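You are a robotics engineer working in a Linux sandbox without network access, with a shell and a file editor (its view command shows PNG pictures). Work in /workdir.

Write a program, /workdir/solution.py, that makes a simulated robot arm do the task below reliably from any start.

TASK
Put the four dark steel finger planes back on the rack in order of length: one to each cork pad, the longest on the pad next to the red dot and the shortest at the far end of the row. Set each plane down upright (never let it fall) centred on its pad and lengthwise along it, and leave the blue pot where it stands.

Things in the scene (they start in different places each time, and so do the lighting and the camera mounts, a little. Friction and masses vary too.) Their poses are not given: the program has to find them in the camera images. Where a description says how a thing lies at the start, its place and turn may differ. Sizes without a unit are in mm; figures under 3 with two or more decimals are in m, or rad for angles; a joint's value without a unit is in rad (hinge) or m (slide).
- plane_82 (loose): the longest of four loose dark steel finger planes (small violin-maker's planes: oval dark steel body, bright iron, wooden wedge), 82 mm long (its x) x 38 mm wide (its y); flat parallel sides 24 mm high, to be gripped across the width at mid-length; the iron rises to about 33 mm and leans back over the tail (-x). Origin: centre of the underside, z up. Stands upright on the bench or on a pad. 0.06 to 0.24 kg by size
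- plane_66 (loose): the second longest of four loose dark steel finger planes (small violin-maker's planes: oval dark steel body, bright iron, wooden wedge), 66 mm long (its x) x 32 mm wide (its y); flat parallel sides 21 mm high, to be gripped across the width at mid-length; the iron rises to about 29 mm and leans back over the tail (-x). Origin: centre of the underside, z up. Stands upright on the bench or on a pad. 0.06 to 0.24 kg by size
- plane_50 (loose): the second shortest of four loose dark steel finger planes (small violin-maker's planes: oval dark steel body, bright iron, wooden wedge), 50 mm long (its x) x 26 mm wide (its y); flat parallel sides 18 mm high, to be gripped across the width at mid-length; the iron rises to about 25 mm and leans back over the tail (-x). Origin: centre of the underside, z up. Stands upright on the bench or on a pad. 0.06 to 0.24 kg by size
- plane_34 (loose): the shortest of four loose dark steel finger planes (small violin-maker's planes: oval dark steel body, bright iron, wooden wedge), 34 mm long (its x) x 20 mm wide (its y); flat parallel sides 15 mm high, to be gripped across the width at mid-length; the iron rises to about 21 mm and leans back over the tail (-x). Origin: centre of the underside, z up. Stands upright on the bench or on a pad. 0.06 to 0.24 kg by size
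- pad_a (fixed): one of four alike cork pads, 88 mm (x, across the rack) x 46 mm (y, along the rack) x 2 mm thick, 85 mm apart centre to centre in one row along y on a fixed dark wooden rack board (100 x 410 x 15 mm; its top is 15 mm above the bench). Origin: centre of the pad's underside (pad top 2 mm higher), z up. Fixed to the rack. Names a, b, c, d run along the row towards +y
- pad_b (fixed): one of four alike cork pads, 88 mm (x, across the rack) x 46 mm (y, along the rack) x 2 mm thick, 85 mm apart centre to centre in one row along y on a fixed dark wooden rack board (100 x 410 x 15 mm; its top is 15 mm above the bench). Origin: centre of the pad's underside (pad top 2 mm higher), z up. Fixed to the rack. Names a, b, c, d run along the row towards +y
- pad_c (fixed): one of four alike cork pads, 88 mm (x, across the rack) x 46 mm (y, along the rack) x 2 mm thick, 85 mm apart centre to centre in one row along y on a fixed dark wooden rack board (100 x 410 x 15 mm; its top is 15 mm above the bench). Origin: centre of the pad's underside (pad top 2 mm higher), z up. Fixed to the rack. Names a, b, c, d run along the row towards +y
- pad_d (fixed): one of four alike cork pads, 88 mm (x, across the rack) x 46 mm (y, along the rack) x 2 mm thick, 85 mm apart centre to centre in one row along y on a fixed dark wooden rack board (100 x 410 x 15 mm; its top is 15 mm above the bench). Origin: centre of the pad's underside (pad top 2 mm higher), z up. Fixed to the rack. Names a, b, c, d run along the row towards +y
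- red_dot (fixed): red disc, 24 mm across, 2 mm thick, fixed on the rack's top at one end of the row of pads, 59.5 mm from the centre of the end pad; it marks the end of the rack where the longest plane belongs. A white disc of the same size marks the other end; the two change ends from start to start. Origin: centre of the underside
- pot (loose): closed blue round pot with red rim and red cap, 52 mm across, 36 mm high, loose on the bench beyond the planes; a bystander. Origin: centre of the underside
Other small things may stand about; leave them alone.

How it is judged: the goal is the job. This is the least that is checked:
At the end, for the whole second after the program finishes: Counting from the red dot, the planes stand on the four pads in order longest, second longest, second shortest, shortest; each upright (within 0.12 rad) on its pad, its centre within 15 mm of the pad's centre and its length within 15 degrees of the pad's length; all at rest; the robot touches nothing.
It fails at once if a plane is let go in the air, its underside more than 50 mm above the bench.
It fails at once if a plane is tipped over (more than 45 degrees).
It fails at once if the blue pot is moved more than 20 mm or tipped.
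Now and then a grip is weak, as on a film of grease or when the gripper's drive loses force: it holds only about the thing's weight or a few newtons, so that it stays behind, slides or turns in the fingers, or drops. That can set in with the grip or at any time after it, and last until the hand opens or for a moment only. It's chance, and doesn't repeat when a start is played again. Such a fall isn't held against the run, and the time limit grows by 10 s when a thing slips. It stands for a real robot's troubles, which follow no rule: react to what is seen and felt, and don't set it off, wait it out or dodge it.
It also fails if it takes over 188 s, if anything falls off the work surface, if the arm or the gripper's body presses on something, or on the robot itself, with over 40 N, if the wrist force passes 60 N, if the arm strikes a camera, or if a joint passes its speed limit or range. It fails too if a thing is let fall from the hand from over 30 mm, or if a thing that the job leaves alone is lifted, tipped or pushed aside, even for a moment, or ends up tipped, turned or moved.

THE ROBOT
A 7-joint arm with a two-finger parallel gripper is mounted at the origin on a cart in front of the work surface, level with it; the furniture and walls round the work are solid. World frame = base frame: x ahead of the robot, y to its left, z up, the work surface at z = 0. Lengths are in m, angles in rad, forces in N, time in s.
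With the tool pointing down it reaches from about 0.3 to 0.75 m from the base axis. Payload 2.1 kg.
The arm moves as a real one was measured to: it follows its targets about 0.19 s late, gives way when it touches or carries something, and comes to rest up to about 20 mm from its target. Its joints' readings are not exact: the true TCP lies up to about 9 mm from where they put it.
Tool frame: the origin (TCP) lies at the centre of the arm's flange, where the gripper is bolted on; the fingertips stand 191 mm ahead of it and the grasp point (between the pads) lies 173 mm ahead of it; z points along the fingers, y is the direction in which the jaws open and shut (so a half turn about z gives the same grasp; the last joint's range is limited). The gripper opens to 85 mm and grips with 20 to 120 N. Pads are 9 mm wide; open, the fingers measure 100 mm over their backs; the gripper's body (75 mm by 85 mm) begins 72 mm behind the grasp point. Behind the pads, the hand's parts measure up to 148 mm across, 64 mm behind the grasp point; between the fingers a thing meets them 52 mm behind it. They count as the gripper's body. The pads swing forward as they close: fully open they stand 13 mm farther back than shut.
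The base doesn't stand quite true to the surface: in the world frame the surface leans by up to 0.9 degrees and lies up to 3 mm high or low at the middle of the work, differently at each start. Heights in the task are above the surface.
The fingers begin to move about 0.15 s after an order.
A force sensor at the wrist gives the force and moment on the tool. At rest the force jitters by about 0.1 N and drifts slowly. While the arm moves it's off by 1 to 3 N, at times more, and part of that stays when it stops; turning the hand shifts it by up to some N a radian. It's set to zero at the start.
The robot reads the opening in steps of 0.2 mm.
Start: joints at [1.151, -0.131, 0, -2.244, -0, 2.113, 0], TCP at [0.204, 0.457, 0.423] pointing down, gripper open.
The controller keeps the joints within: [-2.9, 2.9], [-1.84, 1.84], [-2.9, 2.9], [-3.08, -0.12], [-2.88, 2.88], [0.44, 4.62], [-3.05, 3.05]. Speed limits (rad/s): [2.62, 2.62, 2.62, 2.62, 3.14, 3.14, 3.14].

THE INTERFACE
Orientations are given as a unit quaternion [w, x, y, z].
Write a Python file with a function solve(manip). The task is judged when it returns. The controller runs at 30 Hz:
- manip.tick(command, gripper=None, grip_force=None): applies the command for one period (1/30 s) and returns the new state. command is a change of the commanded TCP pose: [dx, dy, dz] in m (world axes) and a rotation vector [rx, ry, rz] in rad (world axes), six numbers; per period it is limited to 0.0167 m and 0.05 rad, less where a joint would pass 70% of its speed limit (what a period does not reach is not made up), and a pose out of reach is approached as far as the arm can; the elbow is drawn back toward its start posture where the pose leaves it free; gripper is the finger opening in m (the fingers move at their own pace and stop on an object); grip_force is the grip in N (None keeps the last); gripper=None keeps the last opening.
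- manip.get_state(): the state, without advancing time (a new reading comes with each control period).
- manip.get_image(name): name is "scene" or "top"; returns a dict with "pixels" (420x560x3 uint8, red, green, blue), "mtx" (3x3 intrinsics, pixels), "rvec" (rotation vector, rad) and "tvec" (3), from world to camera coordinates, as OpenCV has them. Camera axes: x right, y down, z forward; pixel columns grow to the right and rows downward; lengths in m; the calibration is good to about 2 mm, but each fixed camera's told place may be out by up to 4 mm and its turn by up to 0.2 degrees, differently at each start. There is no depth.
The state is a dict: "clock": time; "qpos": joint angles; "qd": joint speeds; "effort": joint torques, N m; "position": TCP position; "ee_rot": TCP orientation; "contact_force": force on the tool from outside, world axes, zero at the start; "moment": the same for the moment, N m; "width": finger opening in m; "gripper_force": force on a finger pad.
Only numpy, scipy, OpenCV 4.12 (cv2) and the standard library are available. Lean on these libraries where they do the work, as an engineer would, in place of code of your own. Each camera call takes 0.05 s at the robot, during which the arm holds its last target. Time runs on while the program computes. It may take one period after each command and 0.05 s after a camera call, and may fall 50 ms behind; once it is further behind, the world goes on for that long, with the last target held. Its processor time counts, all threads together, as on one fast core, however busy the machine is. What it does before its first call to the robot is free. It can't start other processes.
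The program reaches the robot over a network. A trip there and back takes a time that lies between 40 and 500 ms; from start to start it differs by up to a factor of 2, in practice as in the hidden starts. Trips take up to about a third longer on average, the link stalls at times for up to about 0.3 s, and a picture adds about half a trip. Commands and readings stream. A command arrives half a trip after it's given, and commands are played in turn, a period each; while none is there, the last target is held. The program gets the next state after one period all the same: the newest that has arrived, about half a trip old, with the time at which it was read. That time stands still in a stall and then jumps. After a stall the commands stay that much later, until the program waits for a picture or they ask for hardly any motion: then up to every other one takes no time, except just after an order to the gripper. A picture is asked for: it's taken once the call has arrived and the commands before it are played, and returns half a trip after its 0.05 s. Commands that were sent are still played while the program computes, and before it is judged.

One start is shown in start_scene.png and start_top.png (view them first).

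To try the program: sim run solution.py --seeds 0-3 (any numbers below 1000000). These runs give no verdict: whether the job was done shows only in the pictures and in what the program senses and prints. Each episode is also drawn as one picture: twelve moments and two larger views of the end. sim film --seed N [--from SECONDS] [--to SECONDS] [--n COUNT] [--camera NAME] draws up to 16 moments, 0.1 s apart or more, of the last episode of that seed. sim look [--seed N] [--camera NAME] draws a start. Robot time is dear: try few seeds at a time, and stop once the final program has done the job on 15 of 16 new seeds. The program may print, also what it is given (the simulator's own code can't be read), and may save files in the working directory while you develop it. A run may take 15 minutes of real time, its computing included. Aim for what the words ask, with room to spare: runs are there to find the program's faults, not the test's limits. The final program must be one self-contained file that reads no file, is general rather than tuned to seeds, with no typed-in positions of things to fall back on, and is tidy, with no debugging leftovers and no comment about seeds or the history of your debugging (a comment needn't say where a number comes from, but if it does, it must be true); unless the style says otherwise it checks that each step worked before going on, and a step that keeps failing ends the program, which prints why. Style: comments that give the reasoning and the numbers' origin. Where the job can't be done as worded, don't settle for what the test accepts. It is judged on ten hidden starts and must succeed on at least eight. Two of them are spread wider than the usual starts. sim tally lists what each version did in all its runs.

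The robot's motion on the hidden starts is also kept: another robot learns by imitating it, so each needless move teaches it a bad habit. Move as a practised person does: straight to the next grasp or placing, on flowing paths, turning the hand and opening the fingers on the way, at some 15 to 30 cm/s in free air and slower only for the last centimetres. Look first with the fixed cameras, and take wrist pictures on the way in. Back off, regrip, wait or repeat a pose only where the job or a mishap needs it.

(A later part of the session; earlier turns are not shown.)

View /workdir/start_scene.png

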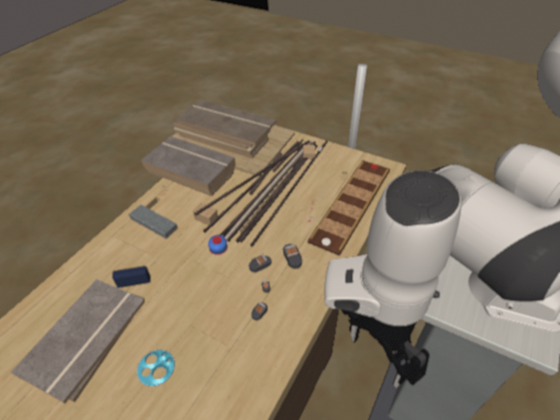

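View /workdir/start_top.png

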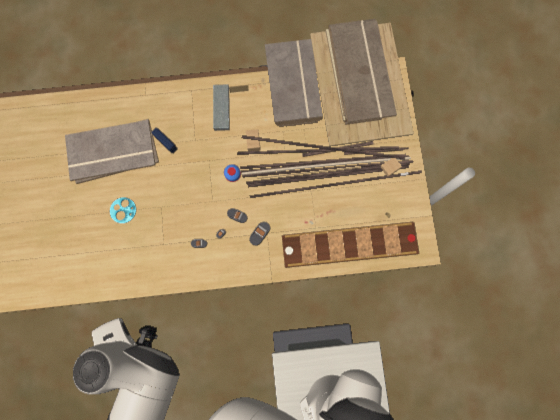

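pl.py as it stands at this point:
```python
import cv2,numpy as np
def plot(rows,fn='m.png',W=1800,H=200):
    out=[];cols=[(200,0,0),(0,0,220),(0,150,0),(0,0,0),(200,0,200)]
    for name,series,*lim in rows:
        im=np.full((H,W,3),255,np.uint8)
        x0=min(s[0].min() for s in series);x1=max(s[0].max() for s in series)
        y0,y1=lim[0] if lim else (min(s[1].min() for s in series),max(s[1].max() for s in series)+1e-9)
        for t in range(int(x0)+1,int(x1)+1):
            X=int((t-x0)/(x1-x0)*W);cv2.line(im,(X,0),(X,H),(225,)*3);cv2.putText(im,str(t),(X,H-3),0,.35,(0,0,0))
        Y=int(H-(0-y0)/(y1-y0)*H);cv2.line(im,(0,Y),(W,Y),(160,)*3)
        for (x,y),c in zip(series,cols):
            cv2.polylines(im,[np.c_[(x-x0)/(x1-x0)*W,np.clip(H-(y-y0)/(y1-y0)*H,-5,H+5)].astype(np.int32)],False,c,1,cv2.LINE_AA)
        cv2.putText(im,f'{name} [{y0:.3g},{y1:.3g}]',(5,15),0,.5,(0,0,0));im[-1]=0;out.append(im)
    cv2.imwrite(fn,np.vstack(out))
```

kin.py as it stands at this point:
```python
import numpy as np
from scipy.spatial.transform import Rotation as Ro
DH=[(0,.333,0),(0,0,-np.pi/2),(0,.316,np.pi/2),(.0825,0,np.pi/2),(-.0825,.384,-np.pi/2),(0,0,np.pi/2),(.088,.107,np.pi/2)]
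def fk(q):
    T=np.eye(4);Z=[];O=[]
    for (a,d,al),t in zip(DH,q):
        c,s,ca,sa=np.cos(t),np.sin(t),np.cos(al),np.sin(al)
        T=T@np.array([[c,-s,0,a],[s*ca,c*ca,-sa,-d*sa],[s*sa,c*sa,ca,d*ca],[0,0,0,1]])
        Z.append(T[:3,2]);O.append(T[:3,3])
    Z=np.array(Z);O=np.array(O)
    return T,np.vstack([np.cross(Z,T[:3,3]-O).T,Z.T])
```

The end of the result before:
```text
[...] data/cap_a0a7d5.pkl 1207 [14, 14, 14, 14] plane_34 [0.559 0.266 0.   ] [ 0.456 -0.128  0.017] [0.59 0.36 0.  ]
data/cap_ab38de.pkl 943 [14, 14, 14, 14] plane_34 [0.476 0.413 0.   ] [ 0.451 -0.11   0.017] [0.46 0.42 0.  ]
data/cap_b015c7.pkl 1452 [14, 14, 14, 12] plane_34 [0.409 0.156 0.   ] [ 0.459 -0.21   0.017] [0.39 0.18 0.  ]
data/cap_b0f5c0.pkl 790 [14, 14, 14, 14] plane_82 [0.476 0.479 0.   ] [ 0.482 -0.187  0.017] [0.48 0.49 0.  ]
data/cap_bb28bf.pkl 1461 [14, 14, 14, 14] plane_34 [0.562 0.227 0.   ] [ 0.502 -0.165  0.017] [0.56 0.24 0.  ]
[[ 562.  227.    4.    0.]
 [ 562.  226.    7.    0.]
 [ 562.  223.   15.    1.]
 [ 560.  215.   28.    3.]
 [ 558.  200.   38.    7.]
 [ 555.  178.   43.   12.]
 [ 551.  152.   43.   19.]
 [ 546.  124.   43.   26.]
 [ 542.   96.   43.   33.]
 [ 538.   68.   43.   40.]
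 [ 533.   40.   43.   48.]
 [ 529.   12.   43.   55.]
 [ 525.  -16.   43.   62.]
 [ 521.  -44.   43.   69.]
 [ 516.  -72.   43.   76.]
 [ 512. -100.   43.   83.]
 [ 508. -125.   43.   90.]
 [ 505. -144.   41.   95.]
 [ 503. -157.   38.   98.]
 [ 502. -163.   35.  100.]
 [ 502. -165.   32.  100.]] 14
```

```bash
cd /workdir; sim run dev.py --seeds 0
```

```text
seed 0: ran (57.65 s, 0.73 s of it while the program computed)
  peaks (forces smoothed over 0.04 s; joint_speed as a share of its limit): {'wrist_N': 21.63, 'joint_speed': 0.44}
  printed:
      0.8 init cpu 1.78 delay 12 room [14. 14. 14. 14.]
      4.5   hand shift [-10.1   3. ] sd [0.3 0.2] misfit 0.037 cpu 0.036 v [10.7 10.4 11. ]
      4.5     obs [-10.1   3. ] True off [-6.1  1.3 -2.8] doubt [4.6 4.3]
      6.0 lower True track [-0.2  0.6  0. ] trim [-6.4 -4.1  0. ] w 48.0 F 8.3  
      6.0     obs [-8.2] True off [ -5.   -1.6 -10.5] doubt [4.4 1. ]
      7.3   hand shift [2.8 3.7] sd [0.3 0.2] misfit 0.035 cpu 0.034 v [ 6.6 -7.7 -0.1]
      7.3     obs [2.8 3.7] True off [ -3.3   0.9 -10.5] doubt [2.6 1. ]
      7.4 pick None track [ 0.3 -2.  -1.7] trim [-4.7 -3.5  1.3] w 17.7 F 4.1 [-0.2 -0.  -2.2] plane_34
     10.8   hand shift [ -2.1 -12.8] sd [0.5 0.9] misfit 0.038 cpu 0.049 v [26.5 35.5  5.9]
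     10.8     obs [ -2.1 -12.8] True off [-2.9  3.  -2.8] doubt [4.1 3.7]
     12.0 lower True track [ 1.5 -1.1  0. ] trim [-8.3  3.5  0. ] w 17.1 F 3.6  
     12.0     obs [-1.2] True off [-2.9  3.  -4. ] doubt [4.1 1. ]
     12.5   hand shift [0.3 0.3] sd [0.5 1. ] misfit 0.050 cpu 0.076 v [-8.4  6.4 -7.7]
     12.5     obs [0.3 0.3] True off [-2.7  3.1 -4. ] doubt [2.9 0.9]
     12.6 release True track [ 0.8 -0.4 -1.1] trim [-8.3  3.5  0. ] w 35.5 F -0.0 [-0.2  0.  -3.9] 
     16.4 lower False track [-0.5  5.2  1.7] trim [-1.5 -1.5 -0.9] w 54.1 F -1.0  
     18.2   hand shift [4.5 2.8] sd [0.4 0.4] misfit 0.017 cpu 0.024 v [-3.8 -3.1 -7.4]
     18.2     obs [4.5 2.8] True off [ -1.5   1.9 -11.6] doubt [2.  1.2]
     18.3 pick None track [-3.  -3.4  2.6] trim [-7.2 -6.3  4. ] w 24.6 F 12.3 [ 2.4  0.  -6.7] plane_50
     21.8 lower True track [ 3.2 -2.3  0. ] trim [-1.7  1.3  0. ] w 23.7 F 3.8  
     21.8     obs [0.5] True off [-2.3  3.4 -4.5] doubt [2.5 0.6]
     22.5   hand shift [ 0.3 -2.9] sd [0.6 0.9] misfit 0.045 cpu 0.040 v [-0.4  8.8 -6.5]
     22.5     obs [ 0.3 -2.9] True off [-2.2  2.6 -4.4] doubt [2.1 0.6]
     22.5 release True track [ 4.6 -0.5 -1.8] trim [-1.7  1.3  0. ] w 43.3 F 0.1 [ 2.3  0.  -6.3] 
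     25.7 lower False track [-2.4  9.3 20.1] trim [ 1.8 -7.7  0.8] w 59.9 F -0.7  
    plane_66: the hand did not get to the grasp
     31.1 survey [array([-83.7, 171.5,  59.5]), array([-14.1, 407.4,  -2.8]), array([ 4.8, -1.5,  0.1]), array([ 2.4, -0.3, -0.4])]
     33.4 lower False track [ 6.7 -1.9  0.2] trim [-4.2  0.3 -1. ] w 59.9 F -1.0  
     35.9   hand shift [0.5 0.9] sd [0.3 0.3] misfit 0.054 cpu 0.020 v [-1.7 -0.8 -2. ]
     35.9     obs [0.5 0.9] True off [ -1.4   2.  -10.2] doubt [1.3 1.2]
     36.0 pick None track [-0.   0.9  0.9] trim [-11.8  -8.4   9.7] w 29.6 F 0.6 [-0.  -0.  -4.9] plane_66
     38.9 lower True track [-1.3 -1.7  0. ] trim [ 1.6 -0.5  0. ] w 29.4 F 7.5  
     38.9     obs [0.1] True off [-1.9  2.9 -5.2] doubt [1.7 0.5]
     39.4   hand shift [-1.4  0.4] sd [0.7 0.8] misfit 0.032 cpu 0.028 v [ -6.   -0.7 -10.5]
     39.4     obs [-1.4  0.4] True off [-2.1  2.9 -5.3] doubt [1.6 0.5]
     39.5 release True track [-1.2 -1.4 -1. ] trim [ 1.6 -0.5  0. ] w 45.5 F 0.5 [ 0.4  0.  -2.7] 
     41.8 lower False track [-0.3  4.1  3.3] trim [-0.2 -0.6 -0.3] w 66.0 F -1.3  
     42.4   hand shift [ 0.6 -2.6] sd [0.5 0.5] misfit 0.106 cpu 0.052 v [3.1 2.3 2.5]
     42.4     obs [ 0.6 -2.6] True off [-1.8  1.8 -8.1] doubt [1.1 0.7]
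     42.6 pick None track [ 3.1  2.7 -4.4] trim [-1.8 -0.5  2.1] w 35.9 F -1.4 [-3.6  0.   0.4] plane_82
     44.7 lower True track [ 4.3 -6.1  0. ] trim [-2.5  5.2  0. ] w 35.9 F 1.6  
     44.7     obs [-0.6] True off [-1.8  2.1 -6.3] doubt [1.3 0.5]
     46.6 lower True track [0.9 3.1 0. ] trim [ 0.3 -2.2  0. ] w 35.9 F 7.0  
     46.6     obs [-0.1] True off [-1.8  2.1 -6.5] doubt [1.2 0.4]
     49.4 lower True track [ 5.2 -0.   0. ] trim [-9.3  2.3  0. ] w 35.9 F 11.6  
     49.4     obs [-0.] True off [-1.8  2.1 -6.4] doubt [1.2 0.4]
     52.6 lower True track [ 3.5 -0.6  0. ] trim [-0.5 -2.6  0. ] w 35.9 F 15.8  
     53.1   hand shift [0.4 0.8] sd [0.5 0.7] misfit 0.032 cpu 0.076 v [-16.1 -12.7 -36.5]
     53.1     obs [0.4 0.8] True off [-1.9  2.2 -6.4] doubt [1.2 0.4]
     53.2 release True track [ 2.  -1.8 -3.2] trim [-0.5 -2.6  0. ] w 53.2 F 1.4 [-3.2  0.   4.4] 
     55.8 survey [array([-0.4, -2. , -1.7]), array([-0.6, -2.6,  0. ]), array([ 4.9, -1.5,  0. ]), array([ 2.4, -0.2, -0.5])]
    plane_82 is on its pad, off by 2.0 mm and 1.7 degrees
    plane_66 is on its pad, off by 2.7 mm and 0.0 degrees
    plane_50 is on its pad, off by 5.1 mm and 0.0 degrees
    plane_34 is on its pad, off by 2.4 mm and 0.5 degrees
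    log 7e1f0c
seed 0 drawn, picture: /workdir/pics/film_16_0.png
1 run
```

```bash
cd /workdir; cat > a6.py <<'E'
import pickle,sys,numpy as np
from pl import plot
L=pickle.load(open(f'data/run_{sys.argv[1]}.pkl','rb'));lg=L['log']
a,b=(float(x) for x in sys.argv[2:4]) if len(sys.argv)>2 else (0,999)
g=lambda k:np.array([l[k] for l in lg]);gs=lambda k:np.array([l['s'][k] for l in lg])
t=gs('clock');m=(t>a)&(t<b);D=float(sys.argv[4]) if len(sys.argv)>4 else .38
from scipy.ndimage import maximum_filter1d
i=np.arange(len(t));cuts=[0]+[k-1 for n,im,k in L['pics'] if k>1]+[len(t)];ts=t.copy()
for u,v in zip(cuts,cuts[1:]):
    if v>u:ts[u:v]=np.percentile(t[u:v]-i[u:v]/30,70)+i[u:v]/30
ts=np.maximum.accumulate(ts)
ref=np.array([np.interp(t-D,ts,c) for c in g('ref').T]).T;tip=g('tip');e=(tip-ref)*1e3;ff=(g('cmd')-g('ref')-[0,0,.191]-g('trim'))*1e3
rows=[('z',[(t[m],ref[m,2]*1e3),(t[m],tip[m,2]*1e3)],(-10,90)),('speed',[(t[m],np.linalg.norm(np.gradient(g('ref'),axis=0)*30,axis=1)[m])])]
for k in range(3):rows.append(('xyz'[k]+' err,trim,ff',[(t[m],e[m,k]),(ts[m]+D,g('trim')[m,k]*1e3),(ts[m]+D,ff[m,k])],(-20,20)))
rows.append(('Fz,w/4,gf/4',[(t[m],gs('contact_force')[m,2]),(t[m],gs('width')[m]*250),(t[m],gs('gripper_force')[m]/4)],(-5,22)))
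rows.append(('sliding 1 2 3 4 6',[(ts[m]+D,g('sl')[m,j]*.4+k) for k,j in enumerate((0,1,2,3,5))]))
rows.append(('qd 1 2 3 4 6',[(t[m],np.tanh(gs('qd')[m,j]*30)*.4+k) for k,j in enumerate((0,1,2,3,5))]))
plot(rows)
E
python3 a6.py 7e1f0c 0 27
```

View /workdir/m.png

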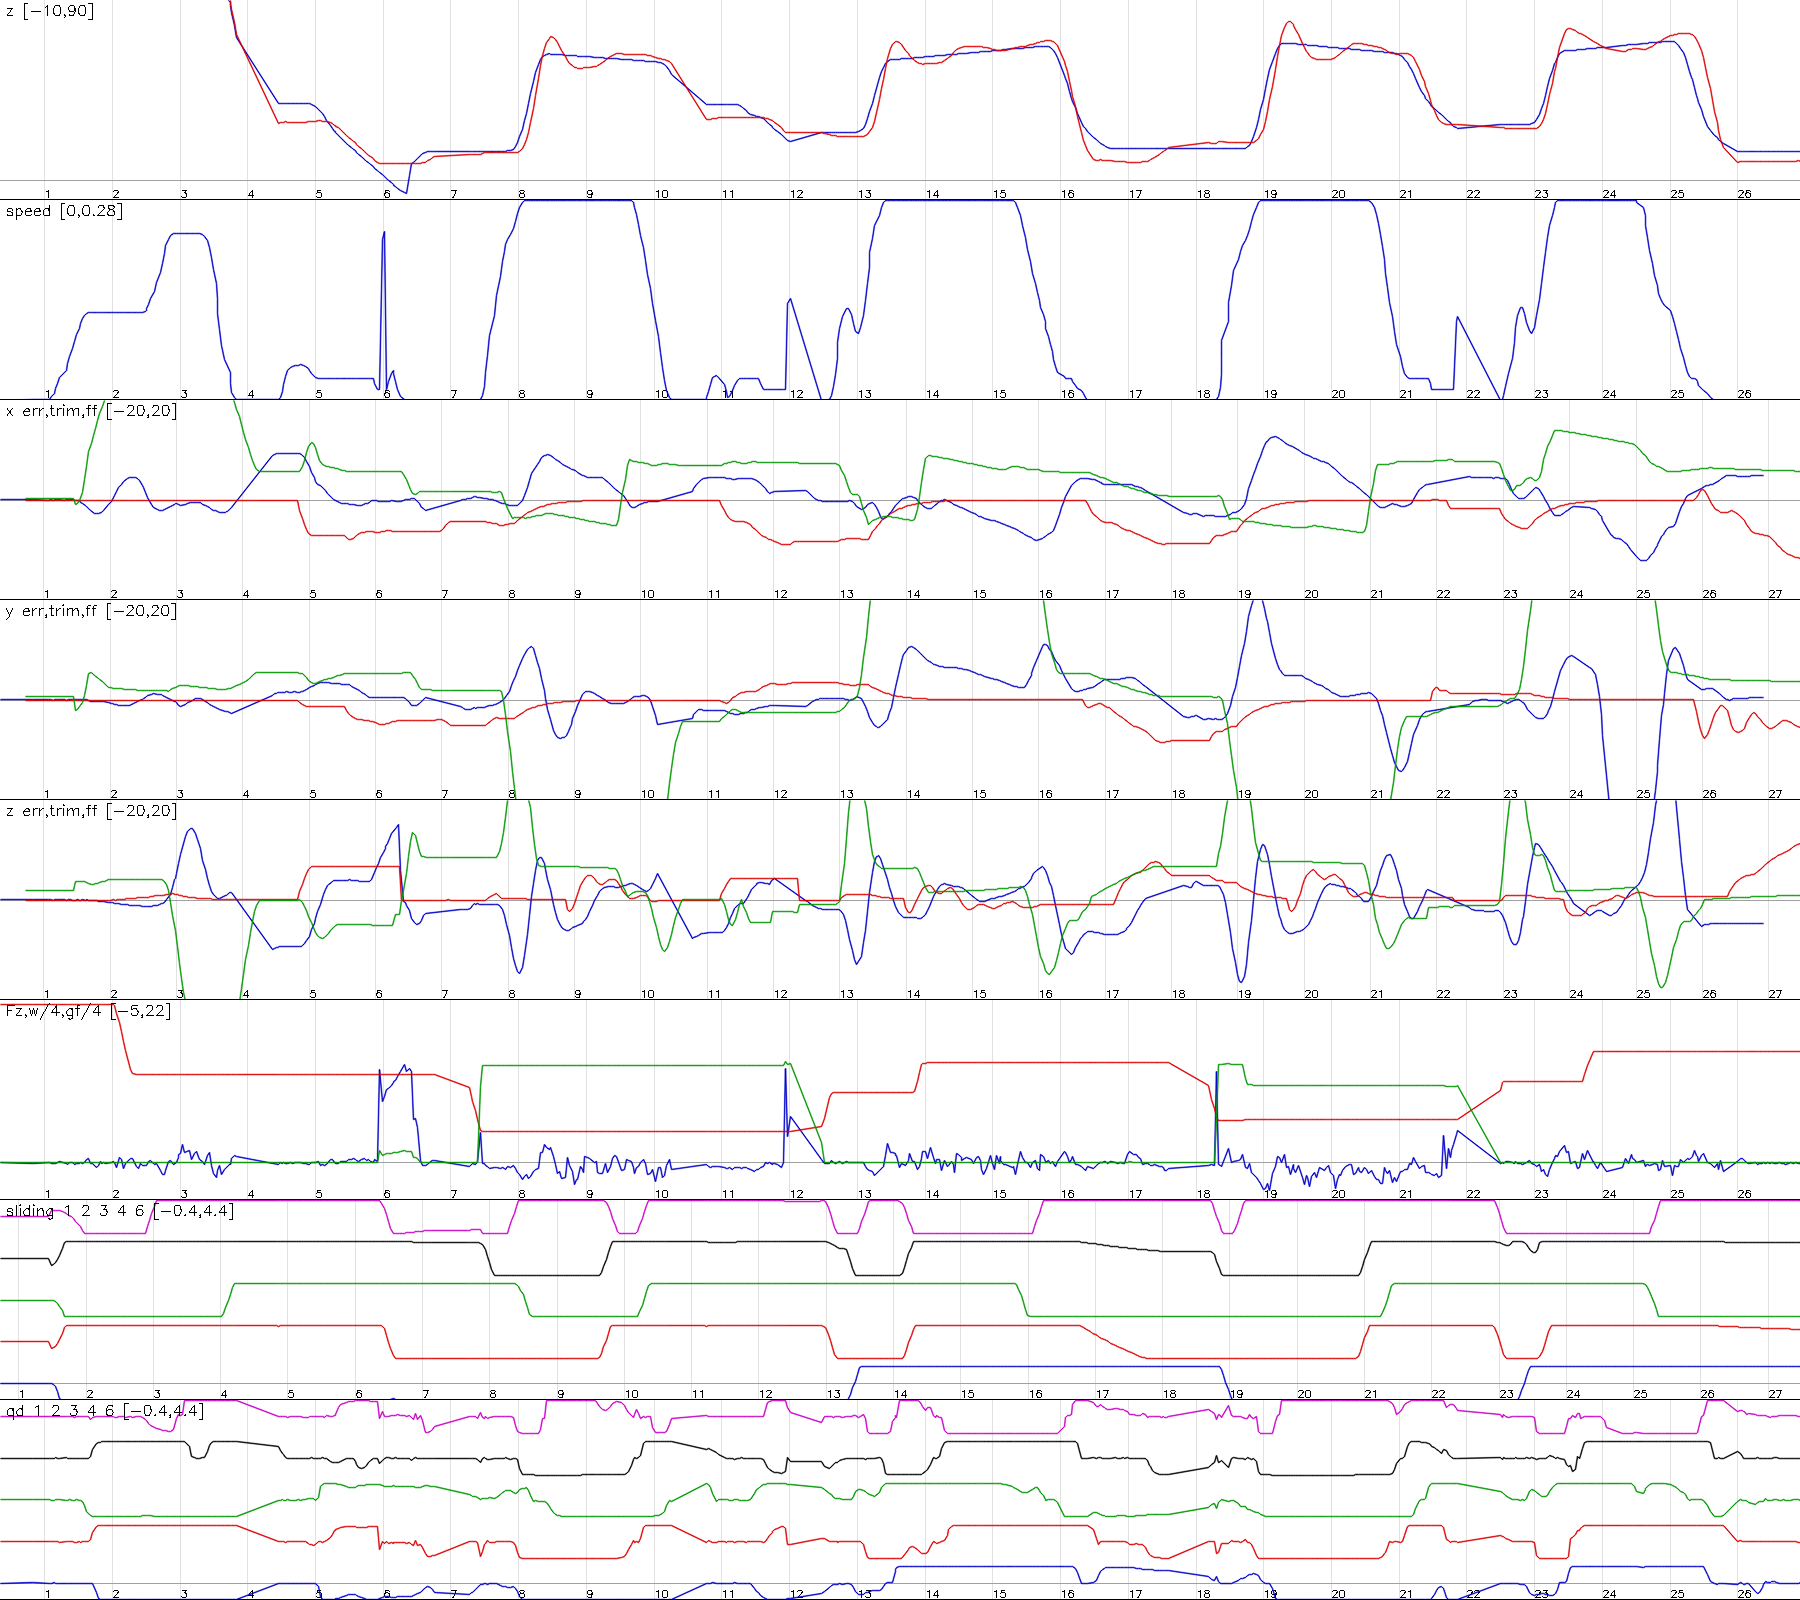

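```bash
cd /workdir; cat > id1.py <<'E'
import pickle,sys,numpy as np,solution as S
from scipy.interpolate import CubicSpline
from scipy.ndimage import gaussian_filter1d as gf
from kin import *
np.set_printoptions(precision=3,suppress=True,linewidth=200)
def frames(q):
    T=np.eye(4);o=[]
    for (a,d,al),t in zip(DH,q):
        c,s,ca,sa=np.cos(t),np.sin(t),np.cos(al),np.sin(al)
        T=T@np.array([[c,-s,0,a],[s*ca,c*ca,-sa,-d*sa],[s*sa,c*sa,ca,d*ca],[0,0,0,1]]);o.append(T)
    return np.array(o)
def pointJ(F,p,n):
    J=np.cross(F[:,:3,2],p-F[:,:3,3]).T;J[:,n:]=0;return J
def Ms(q):
    F=frames(q);P=[(F[3,:3,3],3),(F[4,:3,3],4),(F[6,:3,3],6),(F[6,:3,3]+.1*F[6,:3,2],6)]
    return np.array([pointJ(F,p,n).T@pointJ(F,p,n) for p,n in P])
def Gs(q):
    f=lambda q:frames(q)[1:,2].ravel()
    return np.array([(f(q+1e-5*e)-f(q))/1e-5 for e in np.eye(7)])
if __name__=='__main__':
  L=pickle.load(open('data/run_7e1f0c.pkl','rb'));sets=[[l['s'] for l in L['log']],[l[2] for l in pickle.load(open('data/exp1.pkl','rb'))[0]]]
  A=[];B=[]
  for ss in sets:
    t,i=np.unique([s['clock'] for s in ss],return_index=True);ss=[ss[k] for k in i]
    Q,V,E=(np.array([s[k] for s in ss]) for k in('qpos','qd','effort'));Acc=np.gradient(V,t,axis=0)
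    for n in range(1,len(t)-1):
        if t[n+1]-t[n-1]>.1 or max(abs(s['contact_force'][2]) for s in ss[n-1:n+2])>3 or ss[n]['gripper_force']>5 and ss[n]['width']>.02:continue
        I=np.eye(7);row=np.c_[(Ms(Q[n])@Acc[n]).T,I*Acc[n],I*np.sign(V[n]),I*V[n],I,Gs(Q[n])]
        ok=abs(V[n-1:n+2]).min(0)>.015;A.append(row[ok]);B.append(E[n][ok])
  A=np.vstack(A);B=np.concatenate(B);x=np.linalg.lstsq(A,B,rcond=1e-6)[0]
  print('m',x[:4],'\narm',x[4:11],'\nf',x[11:18],'\nd',x[18:25],'\nc',x[25:32],np.std(A@x-B),len(B))
  pickle.dump(x,open('data/dyn.pkl','wb'))
  # controller: effort - gravity against commanded minus actual joints, per delay
  lg=L['log'];q=np.array([1.151,-0.131,0,-2.244,0,2.113,0]);C=[];last=None
  for l in lg:
    for it in range(3):
        T,J=fk(q);e=np.r_[l['cmd']-T[:3,3],Ro.from_matrix(l['rot']@T[:3,:3].T).as_rotvec()];Jp=np.linalg.pinv(J)
        q=q+Jp@e-(it==0)*.025*(np.eye(7)-Jp@J)[:,2]*q[2]
    C.append(q)
  C=np.array(C);t=np.array([l['s']['clock'] for l in lg]);Q,V,E=(np.array([l['s'][k] for l in lg]) for k in('qpos','qd','effort'))
  Js=np.array([fk(q)[1] for q in Q]);G=np.array([Gs(q) for q in Q])
  def blk(E,Js):
        a=np.einsum('nij,nik,nk->nj',Js[:,:3],Js[:,:3],E);b=np.einsum('nij,nik,nk->nj',Js[:,3:],Js[:,3:],E)
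        return np.concatenate([a[...,None],b[...,None],E[:,:,None]*np.eye(7)],2)
  cuts=[0]+[k-1 for n,im,k in L['pics'] if k>1]+[len(t)];ts=t.copy();i=np.arange(len(t))
  for u,v in zip(cuts,cuts[1:]):
    if v>u:ts[u:v]=np.percentile(t[u:v]-i[u:v]/30,70)+i[u:v]/30
  ts=np.maximum.accumulate(ts)
  from scipy.optimize import least_squares
  W=[w for w in (np.flatnonzero((t>a)&(t<a+.5)) for a in np.arange(1.5,55,.5)) if len(w)>10]
  def mk(w,d):
      Er=np.array([np.interp(t[w]-d,ts,c) for c in C.T]).T-Q[w]
      return np.concatenate([blk(Er,Js[w]),blk(-V[w],Js[w]),np.tile(np.eye(7),(len(w),1,1)),G[w]],2).reshape(len(w)*7,-1)
  D=[.38]*len(W);y=[E[w].ravel() for w in W];wt=np.ones(len(W))
  for it in range(8):
      z=np.linalg.lstsq(np.vstack([mk(w,d)*k for w,d,k in zip(W,D,wt)]),np.concatenate([a*k for a,k in zip(y,wt)]),rcond=1e-7)[0]
      R=[min((np.std(mk(w,d)@z-a),d) for d in np.arange(.25,.65,.005)) for w,a in zip(W,y)];D=[r[1] for r in R];wt=1/(np.array([r[0] for r in R])+.05)
  print('Kp',z[:9],'\nKd',z[9:18],np.median([r[0] for r in R]),'\n',np.array(D))
  # bias that the springs must hold: true gravity minus the controller's
  for n in (150,350,500,900,1100): print(Q[n],(x[25:32]+G[n]@x[32:])-(z[18:25]+G[n]@z[25:]),Js[n][2]*2)
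E
python3 id1.py
```

```text
m [ 5.73   1.015  4.864 -1.077] 
arm [0.083 0.134 0.022 0.074 0.047 0.092 0.032] 
f [0.961 1.247 0.656 0.937 0.815 0.687 0.549] 
d [-0.906 -0.173 -0.621 -0.162 -0.39   0.185 -0.059] 
c [-0.715 -6.024  0.299  4.91  -0.211  1.883  0.   ] 0.16215471705567616 4590
Kp [341.279  12.834  -7.869  31.714  14.375  21.939  28.726  23.768  10.844] 
Kd [38.149  2.253  0.105  7.238  3.539  5.25   0.292  2.477  1.233] 0.3110212351291651 
 [0.365 0.37  0.41  0.405 0.41  0.37  0.375 0.34  0.43  0.395 0.395 0.41  0.42  0.415 0.36  0.34  0.51  0.395 0.37  0.375 0.37  0.375 0.38  0.405 0.4   0.36  0.295 0.435 0.435 0.415 0.405 0.405 0.4
 0.38  0.385 0.37  0.375 0.415 0.56  0.575 0.565 0.59  0.57  0.515 0.25  0.565 0.55  0.55  0.645 0.41  0.455 0.485 0.485 0.5   0.485 0.515 0.375 0.39  0.395 0.39  0.385 0.38  0.4   0.38  0.375 0.38
 0.41  0.34  0.35  0.355 0.375 0.45  0.46  0.455 0.415 0.435 0.465 0.475 0.46  0.465 0.445 0.47  0.465 0.445 0.425 0.425 0.365 0.535 0.35  0.35  0.355]
[ 0.833  0.568 -0.121 -1.906  0.095  2.472  1.932] [ 0.301 -2.015 -0.324  1.101  0.447  0.272  0.019] [ 0.    -1.252 -0.079  0.781  0.     0.177  0.   ]
[ 0.157  0.199  0.167 -2.32  -0.047  2.521  0.063] [ 0.301 -1.409  0.463  0.878 -0.149 -0.146  0.019] [ 0.    -1.031  0.035  0.76  -0.     0.177  0.   ]
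[ 0.449  0.223 -0.138 -2.278  0.037  2.499 -0.073] [ 0.301 -1.305 -0.142  0.768 -0.112 -0.13   0.013] [ 0.    -1.058 -0.033  0.768  0.     0.176  0.   ]
[ 0.615  0.691 -0.024 -1.659  0.012  2.358  0.808] [ 0.301 -1.825  0.205  0.773  0.02  -0.195  0.015] [ 0.    -1.369 -0.018  0.84  -0.     0.178  0.   ]
[ 0.274  0.241 -0.063 -2.327  0.022  2.572 -0.094] [ 0.301 -1.478 -0.025  0.822 -0.044 -0.094  0.014] [ 0.    -1.041 -0.016  0.733  0.     0.177  0.   ]
```

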